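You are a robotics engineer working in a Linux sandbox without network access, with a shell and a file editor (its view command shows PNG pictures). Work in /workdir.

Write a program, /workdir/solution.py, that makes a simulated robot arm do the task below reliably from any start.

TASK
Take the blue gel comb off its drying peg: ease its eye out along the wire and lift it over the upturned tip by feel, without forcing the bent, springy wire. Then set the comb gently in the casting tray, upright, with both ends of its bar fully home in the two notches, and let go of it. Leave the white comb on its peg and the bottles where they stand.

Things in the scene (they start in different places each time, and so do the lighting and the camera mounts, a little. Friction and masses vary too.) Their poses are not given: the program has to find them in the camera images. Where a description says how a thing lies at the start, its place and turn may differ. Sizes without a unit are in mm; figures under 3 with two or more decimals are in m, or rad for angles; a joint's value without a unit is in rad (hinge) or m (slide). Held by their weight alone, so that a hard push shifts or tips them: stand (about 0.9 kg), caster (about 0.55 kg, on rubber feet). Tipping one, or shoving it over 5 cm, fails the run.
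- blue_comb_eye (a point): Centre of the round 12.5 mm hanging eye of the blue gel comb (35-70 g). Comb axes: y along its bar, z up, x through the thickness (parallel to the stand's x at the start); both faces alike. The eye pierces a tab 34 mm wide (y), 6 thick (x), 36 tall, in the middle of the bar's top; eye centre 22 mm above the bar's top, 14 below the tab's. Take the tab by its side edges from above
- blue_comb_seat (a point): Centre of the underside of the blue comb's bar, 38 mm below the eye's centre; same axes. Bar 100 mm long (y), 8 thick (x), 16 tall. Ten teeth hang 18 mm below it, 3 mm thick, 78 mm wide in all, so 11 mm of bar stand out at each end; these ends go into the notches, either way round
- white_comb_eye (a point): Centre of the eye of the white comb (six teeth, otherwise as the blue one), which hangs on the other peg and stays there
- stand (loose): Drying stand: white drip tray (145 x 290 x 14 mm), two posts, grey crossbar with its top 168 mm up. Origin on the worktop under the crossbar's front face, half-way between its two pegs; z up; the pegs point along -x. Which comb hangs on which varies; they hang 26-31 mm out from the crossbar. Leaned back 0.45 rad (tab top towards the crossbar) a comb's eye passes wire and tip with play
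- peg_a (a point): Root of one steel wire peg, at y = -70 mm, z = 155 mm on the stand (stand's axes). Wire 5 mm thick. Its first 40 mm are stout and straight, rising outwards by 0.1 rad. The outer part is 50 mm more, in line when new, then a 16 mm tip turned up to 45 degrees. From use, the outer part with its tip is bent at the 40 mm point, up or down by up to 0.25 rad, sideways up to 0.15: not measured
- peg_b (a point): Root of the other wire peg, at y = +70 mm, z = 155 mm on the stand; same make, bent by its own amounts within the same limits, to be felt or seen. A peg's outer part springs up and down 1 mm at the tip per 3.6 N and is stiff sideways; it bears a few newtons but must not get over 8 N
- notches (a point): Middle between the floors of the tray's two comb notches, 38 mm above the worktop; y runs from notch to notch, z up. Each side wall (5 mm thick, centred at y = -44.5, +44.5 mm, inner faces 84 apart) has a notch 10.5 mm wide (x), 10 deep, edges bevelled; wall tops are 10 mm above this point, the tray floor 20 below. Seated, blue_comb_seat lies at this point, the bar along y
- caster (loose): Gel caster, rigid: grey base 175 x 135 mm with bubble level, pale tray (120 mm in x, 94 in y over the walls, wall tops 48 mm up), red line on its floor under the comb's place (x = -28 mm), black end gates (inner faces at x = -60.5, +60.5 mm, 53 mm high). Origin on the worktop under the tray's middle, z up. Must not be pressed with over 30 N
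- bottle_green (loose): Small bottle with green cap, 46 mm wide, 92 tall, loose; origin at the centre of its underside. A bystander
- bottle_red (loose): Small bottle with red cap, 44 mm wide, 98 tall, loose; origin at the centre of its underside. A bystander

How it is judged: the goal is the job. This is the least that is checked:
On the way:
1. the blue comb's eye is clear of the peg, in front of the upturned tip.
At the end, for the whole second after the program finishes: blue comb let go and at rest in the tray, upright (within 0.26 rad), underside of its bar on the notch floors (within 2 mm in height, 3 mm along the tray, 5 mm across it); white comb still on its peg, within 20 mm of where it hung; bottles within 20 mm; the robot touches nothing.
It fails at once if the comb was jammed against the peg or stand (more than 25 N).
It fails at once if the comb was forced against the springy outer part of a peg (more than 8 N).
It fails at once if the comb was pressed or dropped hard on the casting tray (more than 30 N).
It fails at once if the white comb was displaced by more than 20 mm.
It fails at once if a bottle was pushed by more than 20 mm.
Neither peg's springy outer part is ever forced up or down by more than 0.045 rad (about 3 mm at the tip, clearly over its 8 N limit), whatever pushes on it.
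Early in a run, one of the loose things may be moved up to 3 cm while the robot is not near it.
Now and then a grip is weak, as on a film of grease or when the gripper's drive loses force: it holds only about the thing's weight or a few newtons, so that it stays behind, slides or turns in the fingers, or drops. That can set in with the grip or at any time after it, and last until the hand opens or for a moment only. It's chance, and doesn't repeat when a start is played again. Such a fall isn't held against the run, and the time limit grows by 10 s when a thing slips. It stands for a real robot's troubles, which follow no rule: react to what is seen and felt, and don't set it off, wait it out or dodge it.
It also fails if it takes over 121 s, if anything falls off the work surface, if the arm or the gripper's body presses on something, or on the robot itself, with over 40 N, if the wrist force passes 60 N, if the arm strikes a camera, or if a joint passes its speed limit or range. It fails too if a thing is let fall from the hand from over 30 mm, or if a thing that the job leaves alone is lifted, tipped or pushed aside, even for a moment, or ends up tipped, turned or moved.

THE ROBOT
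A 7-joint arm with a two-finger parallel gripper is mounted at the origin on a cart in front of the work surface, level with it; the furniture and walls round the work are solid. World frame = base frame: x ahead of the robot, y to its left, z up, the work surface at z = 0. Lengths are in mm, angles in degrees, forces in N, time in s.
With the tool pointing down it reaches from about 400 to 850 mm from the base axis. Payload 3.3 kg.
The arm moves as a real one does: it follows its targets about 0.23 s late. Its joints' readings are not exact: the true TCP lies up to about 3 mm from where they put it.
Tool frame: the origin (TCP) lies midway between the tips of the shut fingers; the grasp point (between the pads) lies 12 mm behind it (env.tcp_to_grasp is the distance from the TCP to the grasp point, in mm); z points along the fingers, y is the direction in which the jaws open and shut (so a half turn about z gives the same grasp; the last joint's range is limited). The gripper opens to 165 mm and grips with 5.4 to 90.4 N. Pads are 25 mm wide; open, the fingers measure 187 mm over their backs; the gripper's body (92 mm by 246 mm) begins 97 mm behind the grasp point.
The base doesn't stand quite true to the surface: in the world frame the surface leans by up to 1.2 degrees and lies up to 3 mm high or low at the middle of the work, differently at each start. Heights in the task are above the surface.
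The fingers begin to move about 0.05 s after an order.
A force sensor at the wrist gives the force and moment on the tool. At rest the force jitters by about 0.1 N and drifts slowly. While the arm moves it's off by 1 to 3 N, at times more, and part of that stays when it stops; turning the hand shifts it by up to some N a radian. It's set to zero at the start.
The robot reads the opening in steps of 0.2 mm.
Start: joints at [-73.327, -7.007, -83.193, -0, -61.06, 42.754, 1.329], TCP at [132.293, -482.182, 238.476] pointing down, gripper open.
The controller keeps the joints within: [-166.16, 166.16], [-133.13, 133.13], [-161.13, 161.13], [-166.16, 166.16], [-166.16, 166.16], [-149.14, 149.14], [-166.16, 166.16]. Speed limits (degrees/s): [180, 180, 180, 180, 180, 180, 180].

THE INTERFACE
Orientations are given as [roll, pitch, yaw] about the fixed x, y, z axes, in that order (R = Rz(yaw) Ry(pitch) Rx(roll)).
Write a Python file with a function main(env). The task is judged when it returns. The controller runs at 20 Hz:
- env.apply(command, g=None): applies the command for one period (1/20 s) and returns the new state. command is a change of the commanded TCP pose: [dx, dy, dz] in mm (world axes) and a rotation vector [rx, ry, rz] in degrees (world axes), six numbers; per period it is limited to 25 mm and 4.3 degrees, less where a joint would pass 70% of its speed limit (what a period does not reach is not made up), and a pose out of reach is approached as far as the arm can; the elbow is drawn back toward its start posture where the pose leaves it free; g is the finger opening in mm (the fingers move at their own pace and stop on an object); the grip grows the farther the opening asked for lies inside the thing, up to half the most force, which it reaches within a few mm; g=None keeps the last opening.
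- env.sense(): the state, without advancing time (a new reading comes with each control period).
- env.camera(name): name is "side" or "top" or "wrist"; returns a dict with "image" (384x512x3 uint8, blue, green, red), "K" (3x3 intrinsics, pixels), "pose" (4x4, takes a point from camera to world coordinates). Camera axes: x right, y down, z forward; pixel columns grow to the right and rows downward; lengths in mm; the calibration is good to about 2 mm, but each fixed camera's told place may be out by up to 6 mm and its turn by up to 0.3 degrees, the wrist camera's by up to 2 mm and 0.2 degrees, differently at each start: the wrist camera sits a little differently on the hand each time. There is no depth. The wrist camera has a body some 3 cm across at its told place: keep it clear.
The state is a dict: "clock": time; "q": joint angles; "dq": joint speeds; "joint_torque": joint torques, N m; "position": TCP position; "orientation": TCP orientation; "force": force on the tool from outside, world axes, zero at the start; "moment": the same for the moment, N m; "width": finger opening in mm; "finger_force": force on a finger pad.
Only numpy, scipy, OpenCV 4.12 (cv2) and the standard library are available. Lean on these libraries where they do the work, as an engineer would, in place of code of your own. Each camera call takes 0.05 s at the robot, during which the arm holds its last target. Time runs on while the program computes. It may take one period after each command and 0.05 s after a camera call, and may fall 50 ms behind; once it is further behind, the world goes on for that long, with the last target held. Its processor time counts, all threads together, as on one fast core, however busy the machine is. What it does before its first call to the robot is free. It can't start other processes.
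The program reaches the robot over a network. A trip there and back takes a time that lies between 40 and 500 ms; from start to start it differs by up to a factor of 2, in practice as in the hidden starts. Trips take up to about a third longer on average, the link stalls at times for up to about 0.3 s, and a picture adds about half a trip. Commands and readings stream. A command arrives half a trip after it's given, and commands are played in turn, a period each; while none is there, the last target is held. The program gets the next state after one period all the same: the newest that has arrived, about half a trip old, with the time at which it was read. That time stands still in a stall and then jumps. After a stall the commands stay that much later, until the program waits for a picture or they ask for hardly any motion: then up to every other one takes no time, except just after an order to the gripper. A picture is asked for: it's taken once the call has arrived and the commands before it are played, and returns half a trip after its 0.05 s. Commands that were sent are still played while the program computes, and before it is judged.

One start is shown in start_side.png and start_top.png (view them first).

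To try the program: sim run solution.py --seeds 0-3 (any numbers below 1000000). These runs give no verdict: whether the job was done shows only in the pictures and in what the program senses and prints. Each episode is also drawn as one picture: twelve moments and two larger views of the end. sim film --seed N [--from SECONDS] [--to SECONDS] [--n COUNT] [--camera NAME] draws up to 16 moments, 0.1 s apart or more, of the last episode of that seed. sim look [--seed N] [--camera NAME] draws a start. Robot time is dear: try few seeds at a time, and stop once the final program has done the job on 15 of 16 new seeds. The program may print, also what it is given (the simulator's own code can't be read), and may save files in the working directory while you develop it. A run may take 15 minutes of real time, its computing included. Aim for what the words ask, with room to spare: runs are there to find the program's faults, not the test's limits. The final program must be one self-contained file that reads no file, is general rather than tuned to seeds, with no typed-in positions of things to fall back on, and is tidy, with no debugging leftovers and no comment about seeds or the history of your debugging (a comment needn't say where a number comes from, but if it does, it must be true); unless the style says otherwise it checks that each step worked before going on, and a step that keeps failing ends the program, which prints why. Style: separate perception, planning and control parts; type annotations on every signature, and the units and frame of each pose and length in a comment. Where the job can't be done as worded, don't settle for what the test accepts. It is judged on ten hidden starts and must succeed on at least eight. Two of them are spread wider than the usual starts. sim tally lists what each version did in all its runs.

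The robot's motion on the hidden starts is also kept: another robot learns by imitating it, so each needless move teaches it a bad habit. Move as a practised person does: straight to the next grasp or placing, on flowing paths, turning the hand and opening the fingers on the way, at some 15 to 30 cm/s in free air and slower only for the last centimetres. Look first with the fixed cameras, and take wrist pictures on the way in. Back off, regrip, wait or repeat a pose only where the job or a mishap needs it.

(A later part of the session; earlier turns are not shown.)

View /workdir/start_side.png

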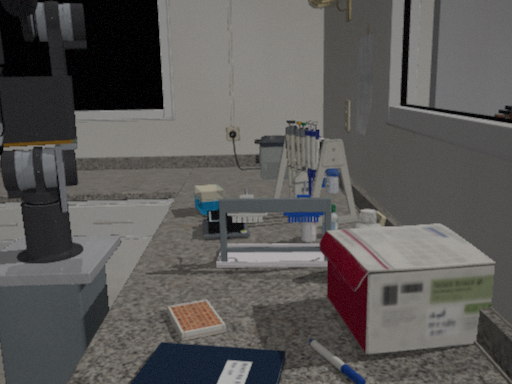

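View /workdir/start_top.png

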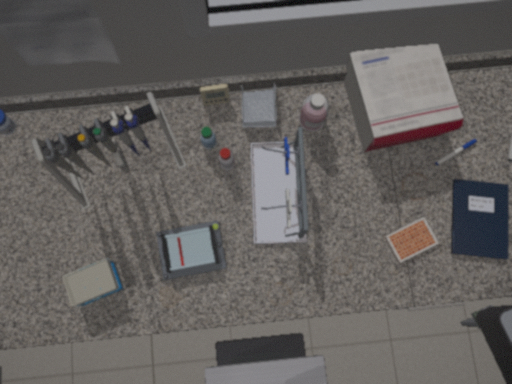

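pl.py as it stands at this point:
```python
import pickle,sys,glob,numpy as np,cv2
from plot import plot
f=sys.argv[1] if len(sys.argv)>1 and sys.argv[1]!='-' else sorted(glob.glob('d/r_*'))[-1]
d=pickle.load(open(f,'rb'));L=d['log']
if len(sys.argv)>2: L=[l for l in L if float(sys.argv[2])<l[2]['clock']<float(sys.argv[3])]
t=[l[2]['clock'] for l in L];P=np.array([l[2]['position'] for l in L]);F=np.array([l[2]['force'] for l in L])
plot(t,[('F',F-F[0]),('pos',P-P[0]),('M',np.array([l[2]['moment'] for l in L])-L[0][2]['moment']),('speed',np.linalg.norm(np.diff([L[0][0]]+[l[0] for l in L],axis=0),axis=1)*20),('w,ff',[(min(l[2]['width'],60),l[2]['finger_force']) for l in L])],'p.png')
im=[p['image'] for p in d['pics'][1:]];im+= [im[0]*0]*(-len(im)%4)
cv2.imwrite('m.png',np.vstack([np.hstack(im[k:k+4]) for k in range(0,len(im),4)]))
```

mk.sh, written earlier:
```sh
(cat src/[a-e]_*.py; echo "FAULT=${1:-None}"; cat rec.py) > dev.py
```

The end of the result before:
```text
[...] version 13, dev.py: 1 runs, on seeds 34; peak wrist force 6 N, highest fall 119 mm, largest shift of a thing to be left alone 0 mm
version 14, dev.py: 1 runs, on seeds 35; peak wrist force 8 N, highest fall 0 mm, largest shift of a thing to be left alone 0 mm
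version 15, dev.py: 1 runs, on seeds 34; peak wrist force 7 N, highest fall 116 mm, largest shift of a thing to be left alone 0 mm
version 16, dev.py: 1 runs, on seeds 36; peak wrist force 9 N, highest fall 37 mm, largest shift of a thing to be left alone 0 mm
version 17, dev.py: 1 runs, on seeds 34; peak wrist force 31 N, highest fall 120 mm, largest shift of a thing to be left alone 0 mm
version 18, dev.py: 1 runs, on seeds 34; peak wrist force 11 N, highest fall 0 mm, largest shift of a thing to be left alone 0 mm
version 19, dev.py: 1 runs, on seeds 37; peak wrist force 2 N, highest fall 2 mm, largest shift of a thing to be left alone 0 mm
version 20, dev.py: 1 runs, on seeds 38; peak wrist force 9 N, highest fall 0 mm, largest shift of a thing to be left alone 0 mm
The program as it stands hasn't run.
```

```bash
cd /workdir; sed -n 168,255p src/b_perc.py
```

```bash
cd /workdir; sh mk.sh; sim run dev.py --seeds 40-41
```

```text
            count = int(min(length / 1.5, 4.0 + length / 3.5))   # closer together on short edges
            shares = (np.arange(count) + 0.5) / max(count, 1)
            width = abs(corners[b, 1] - corners[a, 1])
            if box is TEETH and width > 0:
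                shares = 0.5 + (np.arange(10) - 4.5) * TOOTH_PITCH / width
            points += list(corners[a] + shares[:, None] * (corners[b] - corners[a]))
            normals += [unit(np.array([span[1], -span[0]]))] * len(shares)
            owners += [number] * len(shares)
    points, normals = np.reshape(points, (-1, 3)), np.reshape(normals, (-1, 2))
    outside = view.project(transform(pose, points)) + normals
    keep = np.array([all(cv2.pointPolygonTest(hull, pixel, False) < 0
                         for other, hull in enumerate(hulls) if other != owner)
                     for pixel, owner in zip(outside.tolist(), owners)], bool)
    return points[keep], normals[keep]


@dataclass
class Fit:
    """A pose fitted to pictures."""
    pose: Array      # model frame -> world, mm
    support: float   # share of the visible outline that was found where the pose puts it
    count: int       # number of such outline points in the poorest view
    twist: float     # rad by which the hand is turned about its z beyond what the views say

    def sound(self, least_count: int = 30) -> bool:
        """Whether enough of the outline was found to trust the pose."""
        return self.support > 0.55 and self.count >= least_count


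def fit_outline(views: Sequence[View], channel: int, boxes: Sequence[Any], start: Array,
                spread: Sequence[float], reaches: Sequence[float] = (6.0, 3.0, 1.5),
                twist_spread: float = 0.0) -> Fit:
    """Fit a coloured thing's silhouette, searching the given reaches (pixels) in turn. `spread`
    is how far (model axes; mm, rad) the pose may lie from the start, `twist_spread` (rad) how far
    the hand's turn may be misread."""
    scale = np.r_[spread, twist_spread]

    def misses(x: Array) -> list[Array]:
        pose = start @ small_pose(x * scale)
        return [e.misses(view.twisted(x[6] * twist_spread), pose) for e, view in zip(edges, views)]

    x = np.zeros(len(scale))
    for reach in reaches:
        pose, edges = start @ small_pose(x * scale), []
        for view in views:
            view = view.twisted(x[6] * twist_spread)
            feature = view.hue(channel) if reach > 2.0 else view.cover(channel)
            edges.append(find_edges(view, feature, pose, *outline(view, pose, boxes), reach, 6.0))
        x = least_squares(lambda x: np.r_[soften(np.concatenate(misses(x)), reach / 4) / 0.5, x],
                          x, max_nfev=8, xtol=1e-3, ftol=1e-3).x
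    counts = [int(np.sum(np.abs(miss) < 1.0)) for miss in misses(x)]
    return Fit(start @ small_pose(x * scale), sum(counts) / max(sum(e.sought for e in edges), 1),
               min(counts), x[6] * twist_spread)


def soften(misses: Array, scale: float) -> Array:
    """Residuals whose squares grow only slowly beyond `scale` (Cauchy loss)."""
    return np.sign(misses) * scale * np.sqrt(np.log1p((misses / scale) ** 2))


def silhouette(view: View, pose: Array, boxes: Sequence[Any], origin: Array, size: Array) -> Array:
    """Mask (float32) of posed boxes in a window of the picture, given its corner and size (pixels)."""
    shape = np.zeros(size[::-1], np.float32)
    for box in boxes:
        pixels = view.project(transform(pose, corners_of(box))) - origin
        cv2.fillConvexPoly(shape, cv2.convexHull(pixels.round().astype(np.int32)), 1.0)
    return shape


def slide_onto(view: View, colour: Array, boxes: Sequence[Any], pose: Array,
               reach: float) -> tuple[Array, float]:
    """Move a pose level, by up to `reach` mm, to where its silhouette best covers a colour mask.
    Also returns the match, which is the higher the better."""
    corners = view.project(transform(pose, np.vstack([corners_of(box) for box in boxes])))
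    origin = np.floor(corners.min(axis=0)) - 6
    size = np.ceil(corners.max(axis=0) - origin).astype(int) + 6
    shape = silhouette(view, pose, boxes, origin, size)
    margin = int(reach * view.K[0, 0] / np.linalg.norm(pose[:3, 3] - view.pose[:3, 3])) + 1
    votes = np.where(colour, 1.0, np.where(view.free, -1.0, 0.0)).astype(np.float32)
    window = cv2.warpAffine(votes, np.c_[np.eye(2), margin - origin], tuple(size + 2 * margin))
    _, match, _, place = cv2.minMaxLoc(cv2.matchTemplate(window, shape, cv2.TM_CCORR))
    middle = transform(pose, np.mean(boxes[0], axis=0))
    target = view.on_level(view.project(middle[None]) + np.array(place) - margin, middle[2])[0]
    return shifted(pose, target - middle), match


def long_blobs(view: View, channel: int, height: float) -> Iterator[tuple[Array, float, float]]:
    """Coloured blobs laid on the level z = height: pose (y along the blob), length, width (mm)."""
```

```text
seed 40: ran (31.96 s, 0.53 s of it while the program computed)
  peaks (forces smoothed over 0.04 s; joint_speed as a share of its limit): {'wrist_N': 7.26, 'joint_speed': 0.3}
  printed:
    DBG rough [-8.22  8.23 -1.55 -2.25 -0.92 -0.64] 0.8333333333333334 85
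    DBG fit [ 595.36 -216.13  155.29   -0.44    1.89 -102.28] 0.8898678414096917 80 -0.7476929994141243
    wire bent +0.20 rad up, +0.06 rad sideways; 82% of it confirmed
    DBG risen 1.5115285565566978
    comb drawn off the peg; most force felt 1.0 N
    DBG notch [ 464.17  177.35   40.24    0.     -0.   -103.61] 1.0 83 [  -0.44    0.06  -12.47 -179.95    0.5     0.  ]
    DBG final [-1.   -0.81 -3.04  0.2  -1.45 -0.21] 1.0
    the comb is seated in the tray
    d/r_2168157.pkl
seed 41: ran (30.0 s, 0.49 s of it while the program computed)
  peaks (forces smoothed over 0.04 s; joint_speed as a share of its limit): {'wrist_N': 7.27, 'joint_speed': 0.38}
  printed:
    DBG rough [ 1.67  7.98  1.46 -0.07 -0.56 -0.52] 0.8727272727272727 96
    DBG fit [ 520.72 -199.9   158.98    0.92    2.28  -80.22] 0.8699551569506726 87 -0.7651459588730474
    wire bent +0.15 rad up, -0.00 rad sideways; 85% of it confirmed
    DBG risen 1.5203942881728665
    comb drawn off the peg; most force felt 0.8 N
    DBG notch [565.16 171.68  37.22   0.     0.   -98.37] 1.0 80 [  -0.1     0.2   -12.48 -179.98    0.4    -0.01]
    DBG final [-1.37  0.88 -2.65  0.36 -1.28 -0.22] 1.0
    the comb is seated in the tray
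    d/r_2168111.pkl
seed 40 drawn, picture: /workdir/pics/film_43_40.png
seed 41 drawn, picture: /workdir/pics/film_43_41.png
2 run
```

View /workdir/pics/film_43_40.png

```bash
cd /workdir; python3 pl.py d/r_2168157.pkl
```

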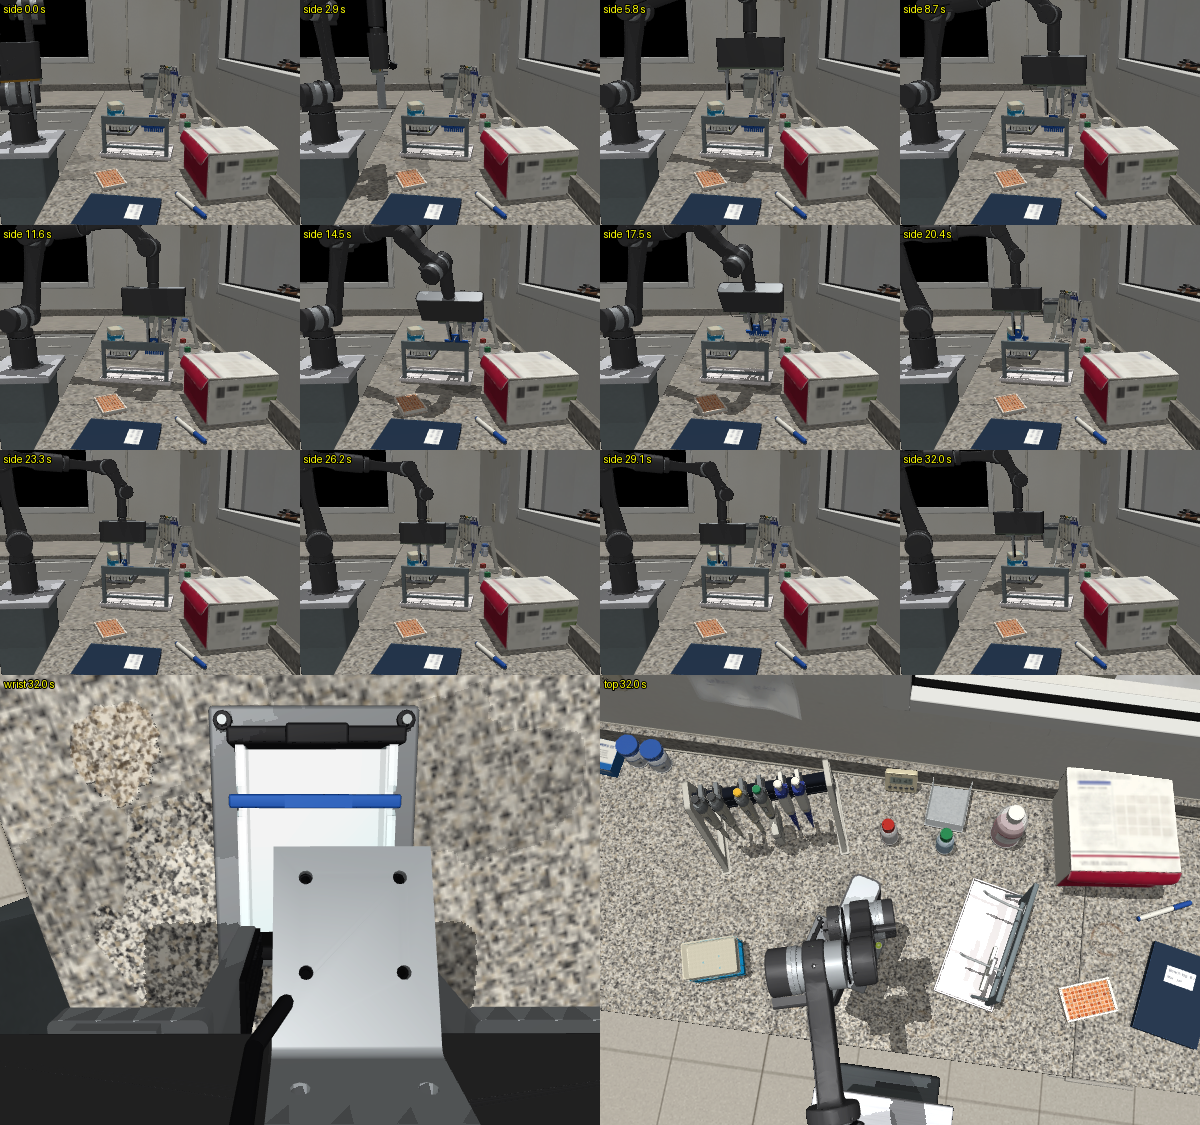

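View /workdir/p.png

```bash
cd /workdir; python3 - <<'E'
import pickle,numpy as np
np.set_printoptions(precision=2,suppress=True,linewidth=170)
for n in ['d/r_2168157.pkl','d/r_2168111.pkl']:
    d=pickle.load(open(n,'rb'))
    print(n,[(p['name'],round(p['state']['clock'],1)) for p in d['pics']])
    t0=d['pics'][3]['state']['clock']
    for c,g,s in d['log'][::3]:
        if s['clock']>t0: print(round(s['clock'],2),c,np.array(s['position']),np.array(s['force']),round(s['width'],1))
E
```

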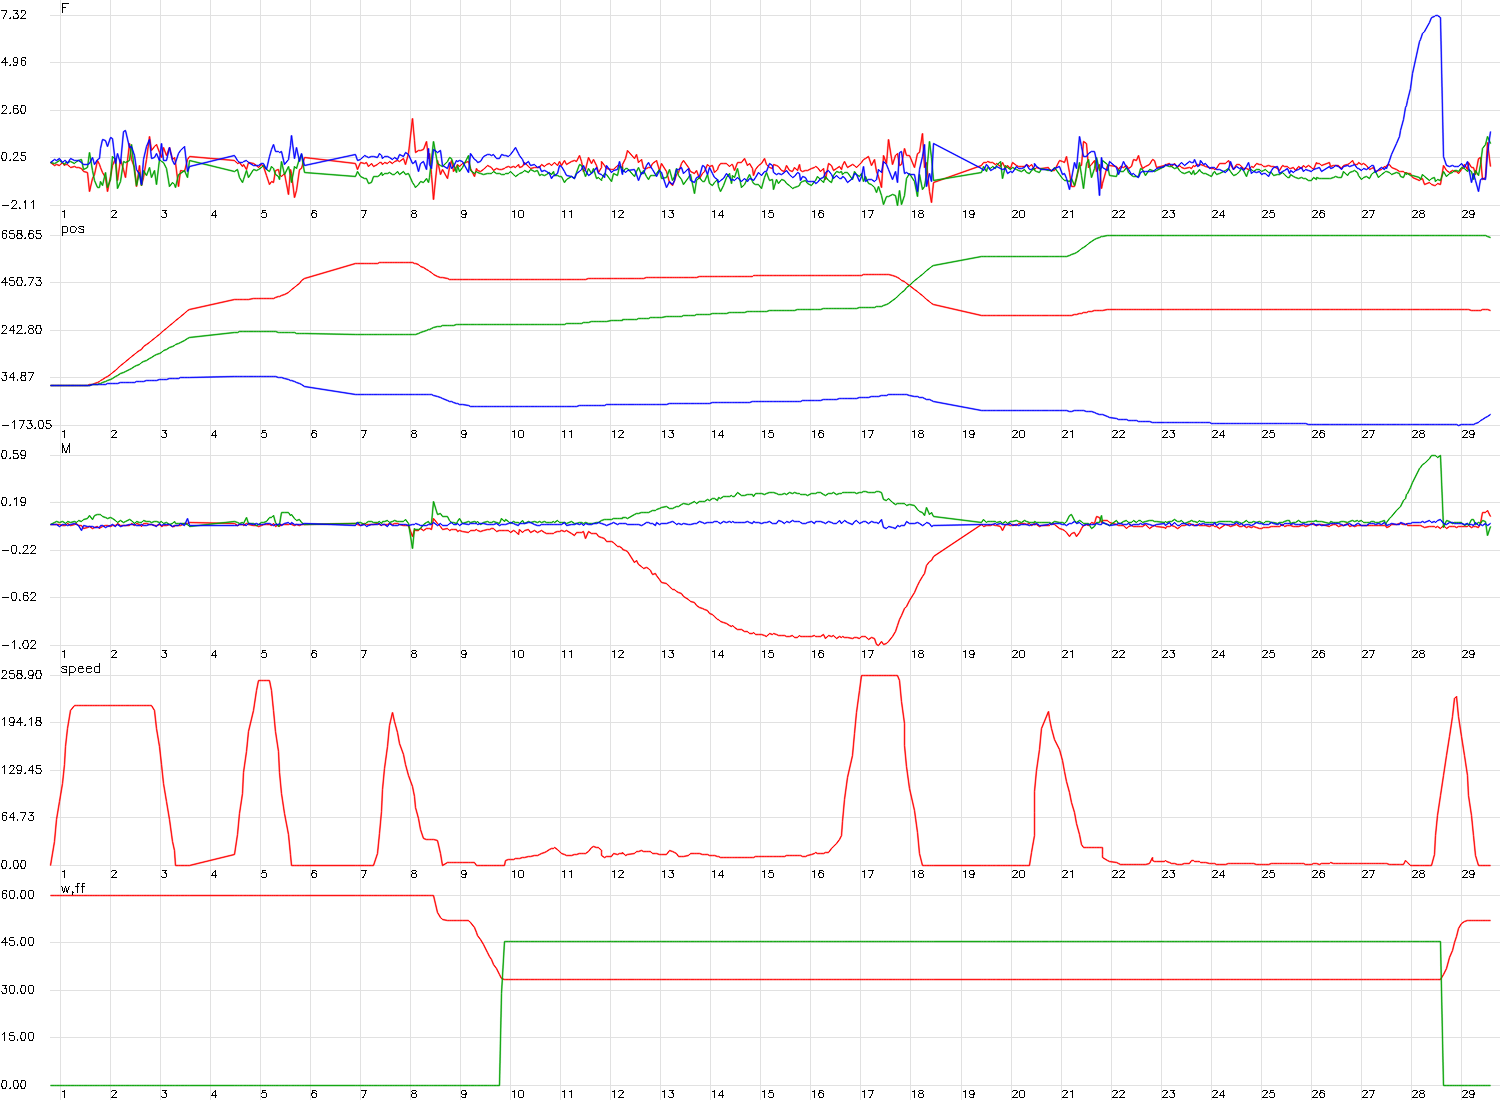

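```text
d/r_2168157.pkl [('top', 0.6), ('wrist', 4.4), ('wrist', 6.6), ('wrist', 19.3), ('wrist', 30.4)]
19.46 [ 307.34  564.54 -113.47] [439.71  82.04 125.66] [ 0.15 -0.22 -0.49] 33.4
19.58 [ 307.34  564.54 -113.47] [439.73  81.81 125.33] [ 0.12 -0.29 -0.46] 33.4
19.72 [ 307.34  564.54 -113.47] [439.77  81.51 125.13] [ 0.09 -0.15 -0.27] 33.4
19.88 [ 307.34  564.54 -113.47] [439.79  81.4  125.02] [-0.17 -0.15 -0.39] 33.4
20.03 [ 307.34  564.54 -113.47] [439.77  81.92 125.03] [ 0.12 -0.23 -0.56] 33.4
20.2 [ 307.34  564.54 -113.47] [439.84  82.27 124.91] [-0.07 -0.44 -0.37] 33.4
20.36 [ 307.34  564.54 -113.47] [440.01  82.41 124.82] [-0.06 -0.55 -0.44] 33.4
20.48 [ 308.94  570.8  -113.29] [439.92  82.4  124.77] [-0.24 -0.4  -0.15] 33.4
20.56 [ 313.72  589.53 -113.04] [439.78  82.37 124.72] [-0.17 -0.48 -0.37] 33.4
20.76 [ 321.07  618.34 -114.17] [439.63  82.34 124.62] [-0.21 -0.34 -0.49] 33.4
20.97 [ 327.26  642.61 -119.4 ] [439.57  82.35 124.55] [ 0.2  -0.58 -0.29] 33.4
21.11 [ 330.67  655.96 -132.08] [439.47  84.6  124.41] [ 0.42 -0.91 -0.86] 33.4
21.26 [ 331.36  658.69 -144.49] [441.85  94.76 124.3 ] [-1.05 -1.17 -0.06] 33.4
21.41 [ 331.46  659.05 -150.84] [448.46 115.97 124.71] [-0.03 -0.66  0.71] 33.4
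21.55 [ 331.47  659.12 -154.5 ] [454.9  139.92 122.57] [-0.11  0.16  0.39] 33.4
21.71 [ 331.48  659.15 -158.17] [459.43 162.91 114.56] [-0.34  0.26  0.05] 33.4
21.82 [ 331.48  659.16 -161.83] [462.25 171.2  107.03] [-0.9   0.1  -0.32] 33.4
21.93 [ 331.48  659.16 -163.35] [464.43 174.92 100.16] [-0.03 -0.09 -0.46] 33.4
22.14 [ 331.48  659.16 -163.82] [463.67 176.32  88.92] [-0.23 -0.33 -0.66] 33.4
22.3 [ 331.48  659.16 -163.96] [463.78 176.6   84.76] [-0.04 -0.23 -0.3 ] 33.4
22.45 [ 331.48  659.16 -164.  ] [463.94 176.81  82.07] [ 0.25 -0.68 -0.62] 33.4
22.57 [ 331.48  659.16 -164.01] [463.85 176.87  79.31] [ 0.06 -0.3  -0.56] 33.4
22.77 [ 331.48  659.16 -164.15] [463.74 176.92  76.16] [ 0.04 -0.34 -0.5 ] 33.4
22.82 [ 331.48  659.16 -165.45] [463.75 176.94  75.68] [ 0.29 -0.4  -0.5 ] 33.4
23.07 [ 331.48  659.16 -166.17] [463.79 176.98  74.69] [-0.04 -0.19 -0.27] 33.4
23.16 [ 331.48  659.16 -166.85] [463.8  176.99  74.59] [ 0.09 -0.21 -0.18] 33.4
23.32 [ 331.48  659.16 -167.12] [463.82 177.    74.51] [-0.11 -0.24 -0.29] 33.4
23.46 [ 331.48  659.16 -167.29] [463.81 176.99  74.11] [-0.16 -0.55 -0.21] 33.4
23.64 [ 331.48  659.16 -167.98] [463.76 176.97  73.07] [-0.   -0.39 -0.1 ] 33.4
23.77 [ 331.48  659.16 -168.65] [463.76 176.97  72.41] [-0.05 -0.38 -0.21] 33.4
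23.89 [ 331.48  659.16 -169.12] [463.76 176.97  71.89] [-0.07 -0.58 -0.14] 33.4
24.05 [ 331.48  659.16 -169.47] [463.77 176.97  71.5 ] [-0.16 -0.5  -0.35] 33.4
24.16 [ 331.48  659.16 -169.66] [463.78 176.98  71.31] [ 0.07 -0.54 -0.44] 33.4
24.38 [ 331.48  659.16 -169.93] [463.78 176.97  70.51] [ 0.02 -0.44 -0.02] 33.4
24.56 [ 331.48  659.16 -170.28] [463.77 176.97  69.81] [ 0.02 -0.45 -0.37] 33.4
24.7 [ 331.48  659.16 -170.61] [463.77 176.97  69.38] [-0.19 -0.69 -0.27] 33.4
24.85 [ 331.48  659.16 -170.86] [463.77 176.97  69.05] [-0.12 -0.47 -0.54] 33.4
25.01 [ 331.48  659.16 -171.04] [463.78 176.97  68.79] [ 0.01 -0.47 -0.68] 33.4
25.13 [ 331.48  659.16 -171.21] [463.78 176.97  68.55] [-0.04 -0.49 -0.75] 33.4
25.32 [ 331.48  659.16 -171.48] [463.77 176.97  68.15] [-0.18 -0.61 -0.3 ] 33.4
25.47 [ 331.48  659.16 -171.82] [463.77 176.97  67.86] [-0.07 -0.6  -0.48] 33.4
25.58 [ 331.48  659.16 -172.12] [463.78 176.97  67.65] [-0.19 -0.61 -0.45] 33.4
25.75 [ 331.48  659.16 -172.34] [463.78 176.97  67.4 ] [-0.08 -0.81 -0.42] 33.4
25.88 [ 331.48  659.16 -172.56] [463.78 176.97  67.26] [-0.11 -0.82 -0.42] 33.4
26.04 [ 331.48  659.16 -172.74] [463.79 176.97  66.99] [-0.23 -0.76 -0.4 ] 33.4
26.11 [ 331.48  659.16 -173.  ] [463.78 176.97  66.84] [ 0.09 -0.76 -0.38] 33.4
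26.36 [ 331.48  659.16 -173.21] [463.77 176.97  66.33] [ 0.11 -0.82 -0.27] 33.4
26.48 [ 331.48  659.16 -173.57] [463.77 176.97  66.14] [-0.01 -0.69 -0.23] 33.4
26.65 [ 331.48  659.16 -173.85] [463.77 176.97  65.89] [-0.   -0.45 -0.29] 33.4
26.82 [ 331.48  659.16 -174.09] [463.78 176.97  65.65] [ 0.23 -0.43 -0.25] 33.4
26.94 [ 331.48  659.16 -174.34] [463.78 176.97  65.43] [ 0.11 -0.64 -0.37] 33.4
27.1 [ 331.48  659.16 -174.58] [463.77 176.96  65.12] [-0.04 -0.72 -0.42] 33.4
27.23 [ 331.48  659.16 -174.87] [463.78 176.97  64.86] [-0.11 -0.52 -0.22] 33.4
27.4 [ 331.48  659.16 -175.13] [463.78 176.96  64.57] [-0.23 -0.62 -0.32] 33.4
27.51 [ 331.48  659.16 -175.4 ] [463.78 176.96  64.39] [-0.03 -0.45 -0.39] 33.4
27.71 [ 331.48  659.16 -175.58] [463.81 176.98  64.25] [-0.24 -0.49  0.86] 33.4
27.83 [ 331.48  659.16 -175.71] [463.83 176.99  64.17] [-0.34 -0.75  2.08] 33.4
27.93 [ 331.48  659.16 -175.03] [463.85 177.    64.11] [-0.44 -0.56  3.01] 33.4
28.15 [ 331.48  659.16 -175.03] [463.9  177.02  63.94] [-0.76 -0.77  5.95] 33.4
28.26 [ 331.48  659.16 -175.03] [463.92 177.03  63.91] [-0.96 -0.7   6.41] 33.4
28.45 [ 331.48  659.15 -174.34] [463.93 177.03  63.86] [-1.01 -0.77  7.17] 33.4
28.57 [ 331.46  659.03 -164.22] [463.93 177.03  63.86] [-0.99 -0.92  7.1 ] 33.4
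28.76 [ 331.07  657.35 -142.03] [463.92 176.99  62.87] [-0.35 -0.55 -0.26] 40.2
28.89 [ 326.01  636.51 -119.31] [463.92 176.99  62.85] [-0.32 -0.38 -0.28] 46.8
29.07 [ 319.94  611.57 -113.53] [463.9  176.99  62.85] [ 0.02 -0.31 -0.32] 51.7
29.19 [ 316.62  597.94 -111.42] [462.43 176.43  63.72] [-0.15 -0.46 -1.05] 51.9
29.33 [ 315.98  595.34 -111.05] [462.29 176.43  74.61] [ 0.34 -0.63 -1.52] 51.9
29.48 [ 315.98  595.34 -111.05] [462.91 174.    94.65] [-0.6   0.9  -0.91] 51.9
d/r_2168111.pkl [('top', 0.5), ('wrist', 4.6), ('wrist', 7.0), ('wrist', 19.0), ('wrist', 28.3)]
19.14 [ 403.5   592.81 -113.5 ] [535.88 109.32 125.36] [ 0.43 -0.9  -0.41] 33.4
19.29 [ 403.5   592.81 -113.5 ] [535.86 109.89 125.07] [ 0.45 -0.84 -0.4 ] 33.4
19.45 [ 403.5   592.81 -113.5 ] [535.8  110.37 124.98] [ 0.44 -0.76 -0.54] 33.4
19.54 [ 403.5   592.81 -113.5 ] [535.78 110.54 124.96] [ 0.66 -0.73 -0.29] 33.4
19.73 [ 404.79  595.46 -113.52] [535.79 110.68 124.94] [ 0.54 -0.62 -0.29] 33.4
19.87 [ 411.51  609.32 -113.94] [535.83 110.71 124.92] [ 0.73 -0.69 -0.46] 33.4
20.07 [ 422.84  632.69 -117.26] [535.91 110.73 124.87] [ 0.45 -0.72 -0.49] 33.4
20.21 [ 430.83  649.17 -128.72] [535.97 110.74 124.85] [ 0.69 -0.6  -0.56] 33.4
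20.35 [ 432.78  653.18 -143.47] [535.81 111.66 123.96] [ 0.8  -1.08 -0.03] 33.4
20.49 [ 433.03  653.7  -152.37] [537.36 118.21 122.98] [ 0.04 -2.4  -0.63] 33.4
20.65 [ 433.07  653.77 -156.37] [548.27 136.18 122.33] [ 0.11 -0.47  1.24] 33.4
20.8 [ 433.08  653.8  -160.08] [558.95 155.36 116.11] [1.34 0.14 0.13] 33.4
20.96 [ 433.08  653.81 -163.79] [562.3  166.83 104.69] [ 0.31 -0.73 -0.36] 33.4
21.08 [ 433.08  653.81 -166.22] [565.82 171.23  97.7 ] [1.21 0.05 0.  ] 33.4
21.26 [ 433.08  653.81 -166.93] [565.97 169.91  88.02] [ 1.29 -2.47 -0.43] 33.4
21.42 [ 433.08  653.81 -167.13] [564.65 170.38  82.4 ] [ 0.49 -0.83 -0.21] 33.4
21.56 [ 433.08  653.81 -167.2 ] [565.17 171.    78.44] [ 0.39 -0.67 -0.23] 33.4
21.68 [ 433.08  653.81 -167.21] [565.18 171.34  75.33] [ 0.21 -0.61 -0.63] 33.4
21.8 [ 433.08  653.81 -167.44] [565.2  171.55  73.32] [ 0.73 -0.88 -0.57] 33.4
22.0 [ 433.08  653.81 -168.78] [565.29 171.73  71.81] [ 0.58 -0.73 -0.56] 33.4
22.16 [ 433.08  653.81 -169.86] [565.34 171.76  71.47] [ 0.66 -0.8  -0.44] 33.4
22.27 [ 433.08  653.81 -170.33] [565.35 171.76  71.37] [ 0.72 -0.81 -0.54] 33.4
22.42 [ 433.08  653.81 -170.54] [565.36 171.77  71.27] [ 0.74 -0.99 -0.4 ] 33.4
22.57 [ 433.08  653.81 -170.79] [565.37 171.77  70.63] [ 0.55 -0.85 -0.41] 33.4
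22.74 [ 433.08  653.81 -171.67] [565.31 171.75  69.35] [ 0.42 -0.99 -0.73] 33.4
22.87 [ 433.08  653.81 -172.31] [565.3  171.75  68.67] [ 0.46 -0.82 -0.58] 33.4
23.06 [ 433.08  653.81 -172.77] [565.33 171.74  68.13] [ 0.55 -0.72 -0.48] 33.4
23.18 [ 433.08  653.81 -173.04] [565.38 171.68  67.92] [ 0.23 -0.99 -0.32] 33.4
23.37 [ 433.08  653.81 -173.23] [565.39 171.67  67.5 ] [ 0.58 -0.64 -0.22] 33.4
23.46 [ 433.08  653.81 -173.43] [565.39 171.67  67.1 ] [ 0.57 -0.94 -0.31] 33.4
23.64 [ 433.08  653.81 -173.76] [565.34 171.65  66.2 ] [ 0.67 -0.53 -0.36] 33.4
23.81 [ 433.08  653.81 -174.14] [565.35 171.66  65.7 ] [ 0.61 -0.73 -0.17] 33.4
23.93 [ 433.08  653.81 -174.45] [565.36 171.66  65.48] [ 0.57 -0.81 -0.35] 33.4
24.11 [ 433.08  653.81 -174.66] [565.38 171.66  65.26] [ 0.6  -0.84 -0.29] 33.4
24.23 [ 433.08  653.81 -174.9 ] [565.38 171.66  65.  ] [ 0.33 -0.61 -0.55] 33.4
24.33 [ 433.08  653.81 -175.18] [565.36 171.66  64.73] [ 0.43 -0.56 -0.37] 33.4
24.56 [ 433.08  653.81 -175.46] [565.36 171.66  64.23] [ 0.3  -0.57 -0.49] 33.4
24.68 [ 433.08  653.81 -175.85] [565.36 171.66  64.  ] [ 0.16 -0.53 -0.48] 33.4
24.85 [ 433.08  653.81 -176.14] [565.37 171.66  63.74] [ 0.37 -0.53 -0.23] 33.4
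24.98 [ 433.08  653.81 -176.41] [565.37 171.66  63.51] [ 0.47 -0.65 -0.05] 33.4
25.12 [ 433.08  653.81 -176.66] [565.36 171.66  63.27] [ 0.37 -0.65 -0.2 ] 33.4
25.3 [ 433.08  653.81 -176.9 ] [565.37 171.66  62.89] [ 0.58 -0.46 -0.25] 33.4
25.43 [ 433.08  653.81 -177.24] [565.37 171.66  62.62] [ 0.5  -0.51  0.15] 33.4
25.6 [ 433.08  653.81 -177.49] [565.38 171.67  62.52] [ 0.21 -0.46  1.34] 33.4
25.71 [ 433.08  653.81 -177.24] [565.46 171.69  62.46] [-0.13 -0.46  1.98] 33.4
25.88 [ 433.08  653.81 -176.89] [565.45 171.7   62.35] [-0.68 -0.46  4.01] 33.4
26.05 [ 433.08  653.81 -176.89] [565.69 171.77  62.22] [-1.27 -0.58  6.  ] 33.4
26.21 [ 433.08  653.81 -176.89] [565.68 171.78  62.18] [-1.46 -0.47  6.92] 33.4
26.28 [ 433.08  653.79 -174.18] [565.68 171.78  62.16] [-1.76 -0.59  7.28] 33.4
26.41 [ 433.05  653.55 -160.02] [565.74 171.79  62.14] [-0.96 -0.4   3.74] 34.1
26.66 [ 432.33  648.72 -134.4 ] [565.51 171.68  60.81] [ 0.58 -0.63  0.01] 44.6
26.82 [ 428.15  620.89 -119.08] [565.43 171.65  60.81] [ 0.58 -0.62  0.01] 51.2
26.94 [ 424.88  599.15 -115.56] [564.97 171.51  60.82] [ 0.38 -0.25 -0.38] 51.9
27.07 [ 423.38  589.22 -114.32] [563.44 170.87  65.59] [ 0.23 -0.72 -2.03] 51.9
27.26 [ 423.28  588.55 -114.24] [565.35 170.    88.33] [ 0.8   0.25 -0.74] 51.9
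27.42 [ 423.28  588.55 -114.24] [564.16 157.31 108.52] [ 0.25 -0.1   0.65] 51.9
```

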